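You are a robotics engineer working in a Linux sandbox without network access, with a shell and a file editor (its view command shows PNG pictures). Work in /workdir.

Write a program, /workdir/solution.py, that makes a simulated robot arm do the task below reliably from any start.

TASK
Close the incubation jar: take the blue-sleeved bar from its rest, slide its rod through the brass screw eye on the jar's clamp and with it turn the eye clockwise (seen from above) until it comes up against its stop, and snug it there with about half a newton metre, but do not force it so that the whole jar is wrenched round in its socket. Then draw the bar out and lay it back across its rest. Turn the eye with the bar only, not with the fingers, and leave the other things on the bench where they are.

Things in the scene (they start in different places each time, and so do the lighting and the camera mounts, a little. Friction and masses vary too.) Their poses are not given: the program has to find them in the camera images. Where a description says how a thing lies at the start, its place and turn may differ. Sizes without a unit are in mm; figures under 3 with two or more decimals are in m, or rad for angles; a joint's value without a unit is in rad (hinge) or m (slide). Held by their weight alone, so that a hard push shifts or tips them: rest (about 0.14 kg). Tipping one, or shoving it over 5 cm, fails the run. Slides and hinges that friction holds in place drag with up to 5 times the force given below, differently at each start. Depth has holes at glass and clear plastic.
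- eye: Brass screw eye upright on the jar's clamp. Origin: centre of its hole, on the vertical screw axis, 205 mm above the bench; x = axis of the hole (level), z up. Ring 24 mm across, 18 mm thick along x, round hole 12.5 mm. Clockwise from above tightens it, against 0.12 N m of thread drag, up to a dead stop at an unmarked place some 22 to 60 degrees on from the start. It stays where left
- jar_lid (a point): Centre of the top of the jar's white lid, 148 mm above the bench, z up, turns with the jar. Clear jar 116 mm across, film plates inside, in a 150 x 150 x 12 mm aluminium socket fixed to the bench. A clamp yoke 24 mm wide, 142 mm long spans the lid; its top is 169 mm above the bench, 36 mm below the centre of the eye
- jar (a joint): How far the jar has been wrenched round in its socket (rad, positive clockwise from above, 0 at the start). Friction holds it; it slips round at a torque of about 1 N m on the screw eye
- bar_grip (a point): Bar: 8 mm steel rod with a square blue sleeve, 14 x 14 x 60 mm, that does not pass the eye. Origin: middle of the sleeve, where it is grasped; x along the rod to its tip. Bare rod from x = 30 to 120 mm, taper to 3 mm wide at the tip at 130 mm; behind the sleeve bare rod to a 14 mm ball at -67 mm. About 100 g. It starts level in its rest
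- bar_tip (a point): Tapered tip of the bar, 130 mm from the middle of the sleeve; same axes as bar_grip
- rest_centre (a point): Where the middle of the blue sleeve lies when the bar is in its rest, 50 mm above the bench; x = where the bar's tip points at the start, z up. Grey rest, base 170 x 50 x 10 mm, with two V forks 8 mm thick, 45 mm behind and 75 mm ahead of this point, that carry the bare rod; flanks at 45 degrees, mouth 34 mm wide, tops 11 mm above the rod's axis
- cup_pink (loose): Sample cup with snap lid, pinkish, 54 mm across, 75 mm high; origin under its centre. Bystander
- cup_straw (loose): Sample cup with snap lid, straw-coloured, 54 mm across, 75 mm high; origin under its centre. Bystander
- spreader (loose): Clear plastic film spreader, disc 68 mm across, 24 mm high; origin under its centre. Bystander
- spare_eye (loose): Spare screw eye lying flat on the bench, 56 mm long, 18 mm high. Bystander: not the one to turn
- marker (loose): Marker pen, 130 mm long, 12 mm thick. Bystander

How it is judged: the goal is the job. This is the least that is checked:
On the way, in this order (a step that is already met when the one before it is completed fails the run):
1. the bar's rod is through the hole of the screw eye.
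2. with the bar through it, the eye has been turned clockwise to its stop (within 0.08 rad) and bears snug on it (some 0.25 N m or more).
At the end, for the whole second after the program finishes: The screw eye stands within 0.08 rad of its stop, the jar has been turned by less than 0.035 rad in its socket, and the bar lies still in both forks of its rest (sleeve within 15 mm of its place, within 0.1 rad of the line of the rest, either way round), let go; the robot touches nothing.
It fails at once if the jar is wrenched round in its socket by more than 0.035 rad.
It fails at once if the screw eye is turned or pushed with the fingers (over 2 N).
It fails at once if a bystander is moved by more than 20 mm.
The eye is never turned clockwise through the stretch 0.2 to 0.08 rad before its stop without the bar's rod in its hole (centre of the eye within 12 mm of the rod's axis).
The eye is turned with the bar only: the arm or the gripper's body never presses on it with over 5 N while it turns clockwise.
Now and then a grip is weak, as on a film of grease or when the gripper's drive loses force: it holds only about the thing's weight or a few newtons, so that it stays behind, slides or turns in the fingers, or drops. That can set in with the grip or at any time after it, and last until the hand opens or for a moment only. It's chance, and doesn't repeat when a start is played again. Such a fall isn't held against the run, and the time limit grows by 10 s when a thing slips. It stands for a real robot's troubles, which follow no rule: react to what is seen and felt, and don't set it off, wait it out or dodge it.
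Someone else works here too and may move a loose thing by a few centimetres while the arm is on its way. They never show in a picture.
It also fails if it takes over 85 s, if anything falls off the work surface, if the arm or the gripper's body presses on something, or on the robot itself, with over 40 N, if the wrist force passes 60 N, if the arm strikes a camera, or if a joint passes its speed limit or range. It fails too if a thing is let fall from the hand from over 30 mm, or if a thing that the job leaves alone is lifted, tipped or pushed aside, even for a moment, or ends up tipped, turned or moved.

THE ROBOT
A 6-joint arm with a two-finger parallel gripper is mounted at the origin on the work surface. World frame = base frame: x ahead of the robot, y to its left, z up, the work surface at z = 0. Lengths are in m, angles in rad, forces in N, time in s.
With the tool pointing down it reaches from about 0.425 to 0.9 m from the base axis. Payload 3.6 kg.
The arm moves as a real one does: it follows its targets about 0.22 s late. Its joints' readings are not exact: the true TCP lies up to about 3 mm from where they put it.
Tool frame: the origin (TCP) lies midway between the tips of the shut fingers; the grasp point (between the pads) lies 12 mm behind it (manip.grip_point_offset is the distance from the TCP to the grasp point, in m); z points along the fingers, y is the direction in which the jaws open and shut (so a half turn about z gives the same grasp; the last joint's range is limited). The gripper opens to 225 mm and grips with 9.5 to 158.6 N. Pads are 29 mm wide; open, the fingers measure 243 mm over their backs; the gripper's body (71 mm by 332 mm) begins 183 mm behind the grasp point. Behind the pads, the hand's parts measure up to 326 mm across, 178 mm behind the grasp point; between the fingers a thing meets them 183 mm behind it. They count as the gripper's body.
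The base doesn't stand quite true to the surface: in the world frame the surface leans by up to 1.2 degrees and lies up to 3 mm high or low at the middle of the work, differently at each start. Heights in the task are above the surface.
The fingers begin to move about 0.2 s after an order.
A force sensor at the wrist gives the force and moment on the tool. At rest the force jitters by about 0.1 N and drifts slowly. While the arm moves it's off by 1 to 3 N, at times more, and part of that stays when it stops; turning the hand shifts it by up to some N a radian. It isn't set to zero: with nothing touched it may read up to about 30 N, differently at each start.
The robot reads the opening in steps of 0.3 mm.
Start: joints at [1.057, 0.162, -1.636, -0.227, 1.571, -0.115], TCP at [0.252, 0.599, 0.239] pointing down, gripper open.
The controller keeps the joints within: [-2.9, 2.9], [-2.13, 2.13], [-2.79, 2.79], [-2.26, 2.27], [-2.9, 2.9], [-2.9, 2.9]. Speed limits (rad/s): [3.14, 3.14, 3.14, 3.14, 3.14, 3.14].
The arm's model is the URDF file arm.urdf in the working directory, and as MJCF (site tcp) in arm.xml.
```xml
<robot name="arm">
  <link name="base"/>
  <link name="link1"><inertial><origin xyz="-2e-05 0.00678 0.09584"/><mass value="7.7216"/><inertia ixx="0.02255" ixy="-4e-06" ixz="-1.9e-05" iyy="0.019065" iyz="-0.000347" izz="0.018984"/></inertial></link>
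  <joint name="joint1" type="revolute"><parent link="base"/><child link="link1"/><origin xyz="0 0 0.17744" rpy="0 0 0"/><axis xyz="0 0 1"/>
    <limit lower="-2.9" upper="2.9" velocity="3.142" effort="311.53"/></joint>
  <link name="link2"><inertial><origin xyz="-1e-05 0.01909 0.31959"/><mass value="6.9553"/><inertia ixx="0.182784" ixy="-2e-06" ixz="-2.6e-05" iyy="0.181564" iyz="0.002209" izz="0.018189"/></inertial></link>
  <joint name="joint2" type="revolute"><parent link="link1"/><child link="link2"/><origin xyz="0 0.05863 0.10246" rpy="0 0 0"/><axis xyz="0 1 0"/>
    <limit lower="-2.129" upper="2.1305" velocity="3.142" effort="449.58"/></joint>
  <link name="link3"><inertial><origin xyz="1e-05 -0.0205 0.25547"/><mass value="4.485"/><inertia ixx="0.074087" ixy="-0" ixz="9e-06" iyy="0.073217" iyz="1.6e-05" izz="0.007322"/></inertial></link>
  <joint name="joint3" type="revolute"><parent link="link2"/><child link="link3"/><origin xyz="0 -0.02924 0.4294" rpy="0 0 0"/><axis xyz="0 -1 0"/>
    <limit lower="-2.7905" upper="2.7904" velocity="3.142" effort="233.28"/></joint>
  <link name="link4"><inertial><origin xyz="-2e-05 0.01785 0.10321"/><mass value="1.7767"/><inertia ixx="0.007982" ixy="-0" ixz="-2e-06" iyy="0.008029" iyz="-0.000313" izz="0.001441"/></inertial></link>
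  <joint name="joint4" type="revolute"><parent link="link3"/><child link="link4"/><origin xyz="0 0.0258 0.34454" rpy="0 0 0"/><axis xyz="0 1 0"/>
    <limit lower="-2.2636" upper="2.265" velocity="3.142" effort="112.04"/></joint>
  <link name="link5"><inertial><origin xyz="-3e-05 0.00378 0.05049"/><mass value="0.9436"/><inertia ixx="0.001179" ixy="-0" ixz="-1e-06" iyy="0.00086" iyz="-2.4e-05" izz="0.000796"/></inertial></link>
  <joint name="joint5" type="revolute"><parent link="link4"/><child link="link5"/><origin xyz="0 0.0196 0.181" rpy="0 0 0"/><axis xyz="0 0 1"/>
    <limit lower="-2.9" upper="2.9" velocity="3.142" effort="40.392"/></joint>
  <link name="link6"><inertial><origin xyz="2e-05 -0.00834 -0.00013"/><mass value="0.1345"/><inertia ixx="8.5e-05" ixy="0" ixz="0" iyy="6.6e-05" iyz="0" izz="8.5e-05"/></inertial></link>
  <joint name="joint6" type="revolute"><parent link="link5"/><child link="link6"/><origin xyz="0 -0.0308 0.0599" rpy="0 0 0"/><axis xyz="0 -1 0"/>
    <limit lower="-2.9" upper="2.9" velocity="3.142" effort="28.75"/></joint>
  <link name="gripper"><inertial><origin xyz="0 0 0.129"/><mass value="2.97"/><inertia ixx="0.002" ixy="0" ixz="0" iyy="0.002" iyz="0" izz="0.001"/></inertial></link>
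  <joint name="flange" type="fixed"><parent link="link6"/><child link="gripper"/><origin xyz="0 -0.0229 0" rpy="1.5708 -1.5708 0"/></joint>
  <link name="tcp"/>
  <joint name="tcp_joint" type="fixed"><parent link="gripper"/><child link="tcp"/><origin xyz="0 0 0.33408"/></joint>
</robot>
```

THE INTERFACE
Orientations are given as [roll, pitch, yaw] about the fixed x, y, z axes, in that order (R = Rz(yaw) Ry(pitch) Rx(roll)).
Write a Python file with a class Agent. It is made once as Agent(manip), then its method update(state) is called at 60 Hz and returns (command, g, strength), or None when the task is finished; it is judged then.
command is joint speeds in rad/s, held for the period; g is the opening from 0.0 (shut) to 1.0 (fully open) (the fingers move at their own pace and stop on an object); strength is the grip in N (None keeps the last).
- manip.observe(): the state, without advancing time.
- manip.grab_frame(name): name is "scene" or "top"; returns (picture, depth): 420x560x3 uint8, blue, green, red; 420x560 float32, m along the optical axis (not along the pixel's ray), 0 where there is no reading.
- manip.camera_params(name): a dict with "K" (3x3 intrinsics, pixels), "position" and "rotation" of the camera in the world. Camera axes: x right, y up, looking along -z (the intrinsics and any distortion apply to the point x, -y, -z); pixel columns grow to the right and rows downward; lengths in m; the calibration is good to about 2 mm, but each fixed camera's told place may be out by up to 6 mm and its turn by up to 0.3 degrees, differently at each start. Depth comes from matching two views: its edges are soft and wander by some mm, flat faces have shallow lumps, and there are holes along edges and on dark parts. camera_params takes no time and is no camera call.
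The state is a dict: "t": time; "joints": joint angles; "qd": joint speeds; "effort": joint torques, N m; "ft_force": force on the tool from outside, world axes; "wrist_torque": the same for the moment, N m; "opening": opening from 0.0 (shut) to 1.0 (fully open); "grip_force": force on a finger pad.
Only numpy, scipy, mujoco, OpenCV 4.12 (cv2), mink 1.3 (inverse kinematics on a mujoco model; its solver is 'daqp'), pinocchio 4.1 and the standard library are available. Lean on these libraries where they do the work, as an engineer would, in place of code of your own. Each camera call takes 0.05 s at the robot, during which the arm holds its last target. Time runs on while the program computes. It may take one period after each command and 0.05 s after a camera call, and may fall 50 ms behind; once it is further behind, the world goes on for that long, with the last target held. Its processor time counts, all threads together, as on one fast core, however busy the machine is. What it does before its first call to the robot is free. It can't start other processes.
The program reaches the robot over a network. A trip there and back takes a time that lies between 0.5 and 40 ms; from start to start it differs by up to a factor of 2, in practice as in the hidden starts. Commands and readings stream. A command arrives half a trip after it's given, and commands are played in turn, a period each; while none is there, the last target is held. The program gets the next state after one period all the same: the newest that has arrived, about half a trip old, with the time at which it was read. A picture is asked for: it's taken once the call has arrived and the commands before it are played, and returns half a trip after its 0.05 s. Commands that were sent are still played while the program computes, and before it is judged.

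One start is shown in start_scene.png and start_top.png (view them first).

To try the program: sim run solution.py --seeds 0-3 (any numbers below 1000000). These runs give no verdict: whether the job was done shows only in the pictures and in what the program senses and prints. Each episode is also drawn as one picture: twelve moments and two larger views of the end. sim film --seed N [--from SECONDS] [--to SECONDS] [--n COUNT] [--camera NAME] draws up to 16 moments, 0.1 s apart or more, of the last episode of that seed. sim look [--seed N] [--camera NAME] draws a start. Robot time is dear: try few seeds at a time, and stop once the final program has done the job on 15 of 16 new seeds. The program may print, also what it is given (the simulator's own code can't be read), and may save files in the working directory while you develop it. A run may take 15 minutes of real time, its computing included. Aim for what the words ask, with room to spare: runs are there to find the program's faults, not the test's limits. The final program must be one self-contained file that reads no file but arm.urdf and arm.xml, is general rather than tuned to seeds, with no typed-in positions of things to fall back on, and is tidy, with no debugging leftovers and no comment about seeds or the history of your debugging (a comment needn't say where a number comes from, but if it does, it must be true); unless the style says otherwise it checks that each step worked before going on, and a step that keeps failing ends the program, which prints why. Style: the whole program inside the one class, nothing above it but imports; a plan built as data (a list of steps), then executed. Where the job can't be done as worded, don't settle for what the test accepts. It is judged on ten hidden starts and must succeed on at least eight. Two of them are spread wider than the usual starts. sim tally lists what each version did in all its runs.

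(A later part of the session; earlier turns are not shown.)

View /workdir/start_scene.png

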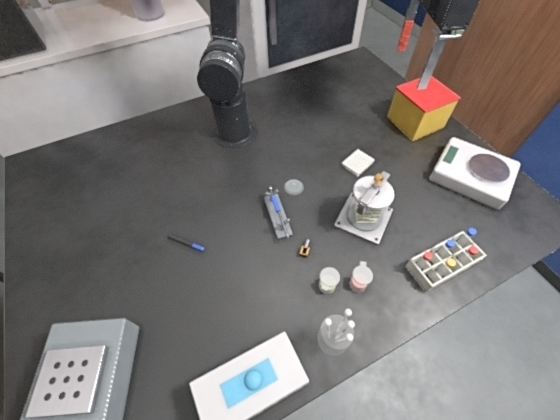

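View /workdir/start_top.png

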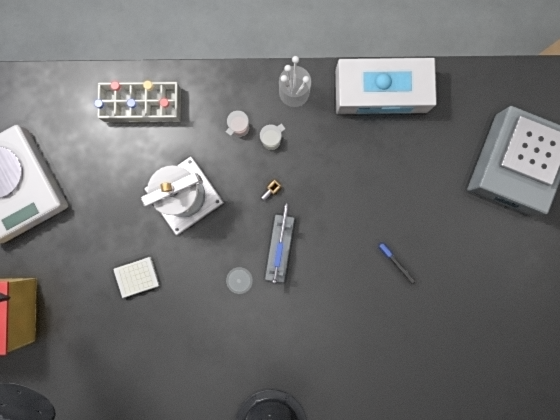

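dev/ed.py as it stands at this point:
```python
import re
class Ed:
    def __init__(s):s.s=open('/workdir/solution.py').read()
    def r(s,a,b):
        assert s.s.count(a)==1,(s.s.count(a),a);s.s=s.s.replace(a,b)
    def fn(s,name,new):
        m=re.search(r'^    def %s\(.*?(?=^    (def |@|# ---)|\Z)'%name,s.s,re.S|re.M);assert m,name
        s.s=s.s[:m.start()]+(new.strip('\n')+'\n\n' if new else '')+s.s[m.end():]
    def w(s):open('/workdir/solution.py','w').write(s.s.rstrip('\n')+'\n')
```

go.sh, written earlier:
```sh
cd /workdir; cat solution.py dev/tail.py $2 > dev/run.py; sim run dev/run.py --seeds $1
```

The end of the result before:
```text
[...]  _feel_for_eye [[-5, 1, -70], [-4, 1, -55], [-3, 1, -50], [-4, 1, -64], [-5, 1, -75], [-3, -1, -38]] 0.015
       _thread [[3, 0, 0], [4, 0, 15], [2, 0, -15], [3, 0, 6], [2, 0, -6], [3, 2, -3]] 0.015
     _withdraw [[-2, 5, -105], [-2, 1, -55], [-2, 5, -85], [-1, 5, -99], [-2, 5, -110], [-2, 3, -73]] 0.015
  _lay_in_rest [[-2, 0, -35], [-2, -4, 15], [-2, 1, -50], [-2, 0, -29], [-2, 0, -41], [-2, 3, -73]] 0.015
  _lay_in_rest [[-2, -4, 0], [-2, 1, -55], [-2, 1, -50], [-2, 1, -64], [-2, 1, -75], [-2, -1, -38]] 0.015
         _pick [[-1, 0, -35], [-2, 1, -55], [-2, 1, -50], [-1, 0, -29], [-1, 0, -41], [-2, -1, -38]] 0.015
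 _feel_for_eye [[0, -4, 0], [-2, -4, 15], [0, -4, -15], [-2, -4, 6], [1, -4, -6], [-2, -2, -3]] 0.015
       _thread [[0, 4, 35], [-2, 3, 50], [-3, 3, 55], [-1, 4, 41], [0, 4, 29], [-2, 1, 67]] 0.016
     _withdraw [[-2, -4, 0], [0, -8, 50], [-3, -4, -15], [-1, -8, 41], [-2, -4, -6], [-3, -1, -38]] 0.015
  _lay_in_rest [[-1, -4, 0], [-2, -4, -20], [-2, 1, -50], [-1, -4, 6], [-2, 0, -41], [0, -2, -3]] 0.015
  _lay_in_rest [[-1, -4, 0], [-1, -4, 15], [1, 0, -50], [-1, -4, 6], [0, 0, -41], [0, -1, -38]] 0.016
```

```bash
cd /workdir/dev; cat > e2.py <<'E'
from ed import Ed
e=Ed()
e.fn('_pick','''
    def _pick(self):
        """Grasp the bar by its sleeve: in its rest, where it fell, or hanging in the eye."""
        yield from self._go_to_bar()
        bar = self.bar
        self.bar = None
        on_bench = self._height(bar) < 0.02
        along, *off_axis = self._axes(bar) @ (self.eye - bar[:3])
        self.threaded = 0.0 < along < self.BAR_TIP and np.linalg.norm(off_axis) < 0.015
        if self._lies_in_rest(bar, reach=0.09, turn=0.6):
            self.rest = bar.copy()

        if self.threaded:
            grasp = self._grasp_pose(bar, min(self.GRASP_AT, along - 0.05), 0.009)
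        else:
            grasp = self._grasp_pose(bar, self.GRASP_AT, 0.005 if on_bench else self.GRASP_DEPTH)
        self.jaws = 0.036 if on_bench else 0.046
        yield from self._travel(np.r_[grasp[:2], max(self.target[2], grasp[2] + 0.035), grasp[3:]])
        yield from self._move(self._shifted(grasp, up=0.008 * on_bench), speed=0.12, limit=10.0)
        if on_bench:
            yield from self._touch(-self.UP, 0.016)
            yield from self._move(self._shifted(self.target, up=0.0015))
            bar[2] += self.target[2] - grasp[2]
        yield from self._close()
        offset = self._axes(self.target) @ (bar[:3] - self.target[:3])
        self.in_hand = np.array([offset[0], offset[2], bar[4] - self.target[4]])

        if self.threaded:
            yield from self._level_in_eye()
        else:
            yield from self._move(self._shifted(self.target, up=0.1 if on_bench else 0.065), speed=0.15)
            yield from self._check_bar_in_hand()
''')
e.fn('_feel_for_eye','''
    def _feel_for_eye(self):
        """Touch the ring with the rod from above, the left and the right, to place its hole."""
        reach = self.RING_RADIUS + self.ROD_RADIUS
        clear = reach + 0.008

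        def beside(left, up):
            return self._shifted(self._rod_at(self.eye, self.TOUCH_AT, self.eye_heading), left=left, up=up)

        yield from self._travel(beside(0.0, 0.04))
        yield from self._check_bar_in_hand()
        if (yield from self._lower_onto(beside(0.0, clear), 3.0)):
            raise self.Slip("the rod hangs lower than it should")
        contact = yield from self._touch(-self.UP, 0.016)
        if contact is None:
            raise self.Slip("the rod does not bear on top of the ring")
        rise = self._rod_point(contact, self.TOUCH_AT)[2] - reach - self.eye[2]
        self.eye = self.eye + rise * self.UP
        yield from self._move(beside(0.0, clear))

        left = self._axes(self.target)[1]
        shifts = []
        for side in (1, -1):
            if shifts:
                yield from self._move(beside(-side * clear, clear))
            yield from self._move(beside(side * clear, clear), limit=8.0)
            yield from self._move(beside(side * clear, 0.0), speed=0.08, limit=8.0)
            contact = yield from self._touch(-side * left, 0.022)
            if contact is None:
                raise self.Failure("the rod did not meet the side of the ring")
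            gap = (self._rod_point(contact, self.TOUCH_AT) - self.eye) @ left - side * reach
            shifts.append(gap / (len(shifts) + 1))
            self.eye = self.eye + shifts[-1] * left
        width = 2 * (self.RING_RADIUS - shifts[1])
        yield from self._move(beside(-clear, 0.0))
        if abs(shifts[1]) > 0.003:
            raise self.Failure(f"what the rod touched is {width * 1e3:.0f} mm wide, not the ring")
        self._say(f"ring felt {width * 1e3:.1f} mm wide, {sum(shifts) * 1e3:.1f} mm left of "
                  f"and {rise * 1e3:.1f} mm above where it was expected")
''')
e.r("""        yield from self._move(np.r_[start[:2], self.target[2], start[3:]], limit=8.0)
        yield from self._move(start, speed=0.08, limit=6.0)
""","""        yield from self._move(self._shifted(self.target, ahead=self.TOUCH_AT - along), limit=8.0)
        yield from self._move(start, speed=0.08, limit=8.0)
""")
e.r("(0.014 if along > self.BAR_TIP - 0.015 else 0.025)","(0.016 if along > self.BAR_TIP - 0.012 else 0.03)")
e.fn('_lay_in_rest','''
    def _lay_in_rest(self):
        """Lower the bar into the forks until they carry it, and let go."""
        yield from self._travel(self._shifted(self._hand_for(self.rest), up=0.065))
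        yield from self._check_bar_in_hand()
        self.rest = self._see_rest(self._look("scene", 2))
        yield from self._seat_bar()
''')
e.fn('_inspect','''
    def _inspect(self):
        """Step back and see that the bar lies in the forks."""
        yield from self._go_to_bar()
        if not self._lies_in_rest(self.bar, reach=0.012, turn=0.08):
            raise self.Failure("the bar does not lie in the forks")
''')
e.fn('_recover','''
    def _recover(self, let_go):
        """Get clear of the eye. After a slip, also put the bar down, so that it is gripped afresh."""
        for _ in range(3):
            try:
                self.target = self._hand()
                self.holding = self.holding and self.state["opening"] * self.JAW_TRAVEL > 0.005
                if self.holding and let_go:
                    yield from self._put_down()
                elif self.holding and self.threaded:
                    yield from self._withdraw()
                elif self.holding:
                    yield from self._move(self._shifted(self.target, up=0.03), speed=0.1, limit=25.0)
                elif self.eye is not None:
                    yield from self._release()
                return
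            except self.Failure as failure:
                self._say(f"while recovering: {failure}")
                let_go = let_go or isinstance(failure, self.Slip)
''')
e.fn('_put_down','''
    def _put_down(self):
        """Leave a badly held bar hanging in the eye, in its rest, or on a clear part of the bench."""
        self.gap = self.state["opening"] * self.JAW_TRAVEL
        if not self.threaded and self._height(self.target) > 0.15:
            yield from self._move(self._shifted(self.target, up=0.015), limit=25.0)
        yield from self._wait(0.25)
        seen = self._see_bar_in_hand(self._look("scene", 3))
        if seen is not None:
            self.in_hand = seen
        if self.threaded:
            along = self._eye_along_bar()
            if along < self.BAR_TIP - 0.012:
                hanging = self._rod_at(self.eye, along, self.target[3], pitch=self.PLAY)
                yield from self._lower_onto(hanging, 4.0)
                self.bar = self._bar_for(self.target)
                yield from self._release()
                return
            yield from self._move(self._shifted(self.target, ahead=-0.04), speed=0.05, limit=25.0)
            self.threaded = False
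        if abs(self.in_hand[2]) < 0.3:
            yield from self._travel(self._shifted(self._hand_for(self.rest), up=0.045), dangling=0.02)
            yield from self._seat_bar()
        else:
            yield from self._lay_on_bench()
''')
e.r("""        yield from self._release()
        self.bar = lying
""","""        self.bar = lying
        yield from self._release()
""")
e.fn('_search_for_bar','''
    def _search_for_bar(self):
        """Look for the bar from here, then with the arm drawn aside to the left and to the right."""
        for bearing in (None, 0.9, -0.9):
            if bearing is not None:
                yield from self._travel(np.array([0.5 * np.cos(bearing), 0.5 * np.sin(bearing), 0.3, bearing, 0.0]))
            yield from self._wait(0.2)
            for name in self.CAMERAS:
                self.bar = self._see_bar(self._look(name, 2))
                if self.bar is not None:
                    self._say(f"bar found at {self.bar.round(3)}")
                    return
        raise self.Failure("the bar is not to be seen")
''')
e.fn('_look_closely_at_bar','''
    def _go_to_bar(self):
        """Go to where the bar should be and look again, since it may have moved meanwhile."""
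        searched = False
        while True:
            if self.bar is None:
                yield from self._search_for_bar()
                searched = True
            yield from self._travel(self._viewpoint(self.bar))
            yield from self._wait(0.3)
            view = self._look("scene", 2)
            if not self.registered:
                self._register_cameras(view)
            seen = self._see_bar(view)
            if seen is None and searched:
                return
            if seen is not None and np.all(np.abs(seen - self.bar) < [0.005, 0.005, 0.005, 0.05, 0.05]):
                seen = (seen + self.bar) / 2
            self.bar = seen
            if seen is not None:
                return
''')
e.r("""        along = (self.eye - bar[:3]) @ self._axes(bar)[0]
        self.eye = self._rod_point""","""        along = self._eye_along_bar()
        self.eye = self._rod_point""")
e.r("along = (self.eye - self._rod_point(self.target, 0.0)) @ self._axes(self.target)[0]","along = self._eye_along_bar()")
e.r("    def _rod_at(self","""    def _eye_along_bar(self):
        bar = self._bar_for(self.target)
        return (self.eye - bar[:3]) @ self._axes(bar)[0]

    def _rod_at(self""")
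e.r("def _grasp_pose(self, bar, depth):","def _grasp_pose(self, bar, along, depth):")
e.r("bar[:3] + self.GRASP_AT * self._axes(bar)[0]","bar[:3] + along * self._axes(bar)[0]")
e.r("""        if np.linalg.norm(point[:2] - self.eye[:2]) < 0.2:
            point[2] = self.eye[2] + 0.04 if np.linalg.norm(point[:2] - self.eye[:2]) < 0.12 else point[2] + 0.03
""","""        if np.linalg.norm(point[:2] - self.eye[:2]) < 0.11:
            point[2] = self.TRAVEL_HEIGHT
""")
e.r("> 0.05 or abs(goal[3]","> 0.07 or abs(goal[3]")
e.r("""        if self.holding and abs(gap - self.SLEEVE_WIDTH) > 0.0015:""","""        if self.holding and abs(gap - self.gap) > 0.0015:""")
e.r("        self.holding = True\n","        self.holding, self.gap = True, gaps[-1]\n")
e.r("        self.drag = None\n","        self.gap = None            # between the jaws while they hold the bar\n        self.drag = None\n")
e.r("    def _follow_eye(self",'''    def _lower_onto(self, goal, force):
        """Move gently towards a pose, but stop on whatever is met. Tells whether something was."""
        try:
            yield from self._move(goal, speed=0.04, limit=force)
        except self.Obstacle:
            self.target = self._hand()
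            return True
        return False

    def _seat_bar(self):
        seated = self._hand_for(self.rest)
        yield from self._move(self._shifted(seated, up=0.025), limit=10.0)
        if not (yield from self._lower_onto(self._shifted(seated, up=0.007), 4.0)):
            yield from self._touch(-self.UP, 0.015)
        self.bar = self.rest.copy()
        yield from self._release()

    def _follow_eye(self''')
e.r('raise self.Failure("something is in the way")','raise self.Obstacle("something is in the way")')
e.r('    class Slip(Failure):','''    class Obstacle(Failure):
        """A move met a force that it should not have."""

    class Slip(Failure):''')
e.r("""            self.jaws = 0.046
            raise self.Failure(f"the jaws closed""","""            raise self.Failure(f"the jaws closed""")
e.r("up=0.035), speed=0.15)","up=0.035), speed=0.15, limit=25.0)")
e.fn('_check_bar_in_hand','''
    def _check_bar_in_hand(self):
        """Raise the alarm if two looks running show the bar out of its place between the pads."""
        yield from self._wait(0.25)
        for frames in (2, 4):
            seen = self._see_bar_in_hand(self._look("scene", frames))
            if seen is None:
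                complaint = "the rod is not to be seen in the hand"
                continue
            slid, sank, turned = seen - self.in_hand
            if abs(slid) < 0.012 and abs(turned) < 0.13 and abs(sank + 0.1 * turned) < 0.015:
                return
            complaint = f"the bar has slid {slid * 1e3:.0f} mm and turned {turned:.2f} rad in the fingers"
        raise self.Slip(complaint)
''')
e.r("""        along_rod[np.linalg.norm(self._rod_point(hand, stations[:, None] - self.in_hand[0]) - self.eye, axis=1)
                  < 0.016] = 0.3
""","""        if self.threaded:
            along_rod[np.abs(stations - (self.eye - hand[:3]) @ ahead) < 0.016] = 0.3
""")
e.r("""        yield from self._check_bar_in_hand()
        self.threaded = False
""","""        yield from self._check_bar_in_hand()
        self.threaded = False
""")
e.w()
E
python e2.py; bash go.sh 2-5
```

```text
seed 2: ran (42.48 s, 0.42 s of it while the program computed)
  peaks (forces smoothed over 0.04 s; joint_speed as a share of its limit): {'wrist_N': 15.24, 'joint_speed': 0.43}
  printed:
    [  0.0 s] bar at [ 0.526 -0.052  0.049 -0.37 ], eye at [0.636 0.143 0.207], hole -0.13 rad
    [  7.3 s]    inhand _pick [  3.   4. -35.]
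    [  9.8 s]    inhand _feel_for_eye [4. 0. 0.]
    [ 16.9 s] ring felt 25.7 mm wide, -1.8 mm left of and -0.1 mm above where it was expected
    [ 21.8 s]    inhand _thread [6. 4. 0.]
    [ 21.8 s] the rod is through the eye
    [ 29.9 s] snug at 0.52 N m, against a thread drag of 0.14 N m
    [ 33.8 s]    inhand _withdraw [-3.  0.  0.]
    [ 36.7 s]    inhand _lay_in_rest [4. 0. 0.]
    [ 40.9 s] cameras shifted by [-4.7 -4.1] mm
    [ 40.9 s] done: the eye is snug and the bar is back in its rest
    /workdir/dev/log_223718429.pkl
seed 3: ran (43.44 s, 0.45 s of it while the program computed)
  peaks (forces smoothed over 0.04 s; joint_speed as a share of its limit): {'wrist_N': 26.93, 'joint_speed': 0.53}
  printed:
    [  0.0 s] bar at [ 0.477  0.218  0.048 -0.26 ], eye at [ 0.545 -0.094  0.204], hole 0.29 rad
    [  3.7 s] cameras shifted by [-3.1  1.9] mm
    [  6.8 s]    inhand _pick [  4.  -4. -35.]
    [  9.6 s]    inhand _feel_for_eye [ 3. -8.  0.]
    [ 14.7 s] feel failed: the rod did not meet the side of the ring
    [ 15.2 s] while recovering: something is in the way
    [ 16.2 s]    inhand _feel_for_eye [  3.   0. -70.]
    [ 21.7 s] feel failed: the rod did not meet the side of the ring
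    [ 22.1 s] while recovering: something is in the way
    [ 23.1 s]    inhand _feel_for_eye [ -1.  -4. -35.]
    [ 28.6 s] feel failed: the rod did not meet the side of the ring
    [ 29.1 s] while recovering: something is in the way
    [ 30.1 s]    inhand _feel_for_eye [ 0. -4.  0.]
    [ 35.6 s] feel failed: the rod did not meet the side of the ring
    [ 36.1 s]    inhand _recover [ 6. -4.  0.]
    [ 42.1 s] giving up: feel failed 4 times, last because the rod did not meet the side of the ring
    /workdir/dev/log_223722459.pkl
seed 4: ran (42.63 s, 0.47 s of it while the program computed)
  peaks (forces smoothed over 0.04 s; joint_speed as a share of its limit): {'wrist_N': 23.83, 'joint_speed': 0.52}
  printed:
    [  0.0 s] bar at [ 0.469 -0.125  0.052 -0.275], eye at [0.529 0.153 0.205], hole -0.17 rad
    [  4.5 s] cameras shifted by [2.7 0.3] mm
    [  7.5 s]    inhand _pick [  2.   0. -35.]
    [ 10.1 s]    inhand _feel_for_eye [  0.   0. -35.]
    [ 17.2 s] ring felt 25.1 mm wide, -0.7 mm left of and 0.2 mm above where it was expected
    [ 22.0 s]    inhand _thread [4. 8. 0.]
    [ 22.0 s] the rod is through the eye
    [ 29.9 s] snug at 0.51 N m, against a thread drag of 0.15 N m
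    [ 33.8 s]    inhand _withdraw [ -4.   1. -70.]
    [ 36.8 s]    inhand _lay_in_rest [  1.   0. -35.]
    [ 41.1 s] done: the eye is snug and the bar is back in its rest
    /workdir/dev/log_223718664.pkl
seed 5: ran (43.75 s, 0.49 s of it while the program computed)
  peaks (forces smoothed over 0.04 s; joint_speed as a share of its limit): {'wrist_N': 30.62, 'joint_speed': 0.37}
  printed:
    [  0.0 s] bar at [ 0.532  0.14   0.052 -0.37 ], eye at [ 0.502 -0.176  0.202], hole -0.16 rad
    [  3.8 s] cameras shifted by [-2.6  1.5] mm
    [  6.9 s]    inhand _pick [4. 0. 0.]
    [  9.6 s]    inhand _feel_for_eye [ 10.  -0. -35.]
    [ 15.1 s] feel failed: the rod did not meet the side of the ring
    [ 15.5 s] while recovering: something is in the way
    [ 16.5 s]    inhand _feel_for_eye [  9.   0. -35.]
    [ 22.0 s] feel failed: the rod did not meet the side of the ring
    [ 22.4 s] while recovering: something is in the way
    [ 23.4 s]    inhand _feel_for_eye [10.  0.  0.]
    [ 28.9 s] feel failed: the rod did not meet the side of the ring
    [ 29.3 s] while recovering: something is in the way
    [ 30.3 s]    inhand _feel_for_eye [  9.   0. -35.]
    [ 35.8 s] feel failed: the rod did not meet the side of the ring
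    [ 36.4 s]    inhand _recover [8. 0. 0.]
    [ 42.4 s] giving up: feel failed 4 times, last because the rod did not meet the side of the ring
    /workdir/dev/log_223718190.pkl
seed 2 drawn, picture: /workdir/pics/film_13_2.png
seed 3 drawn, picture: /workdir/pics/film_13_3.png
seed 4 drawn, picture: /workdir/pics/film_13_4.png
seed 5 drawn, picture: /workdir/pics/film_13_5.png
4 run
```

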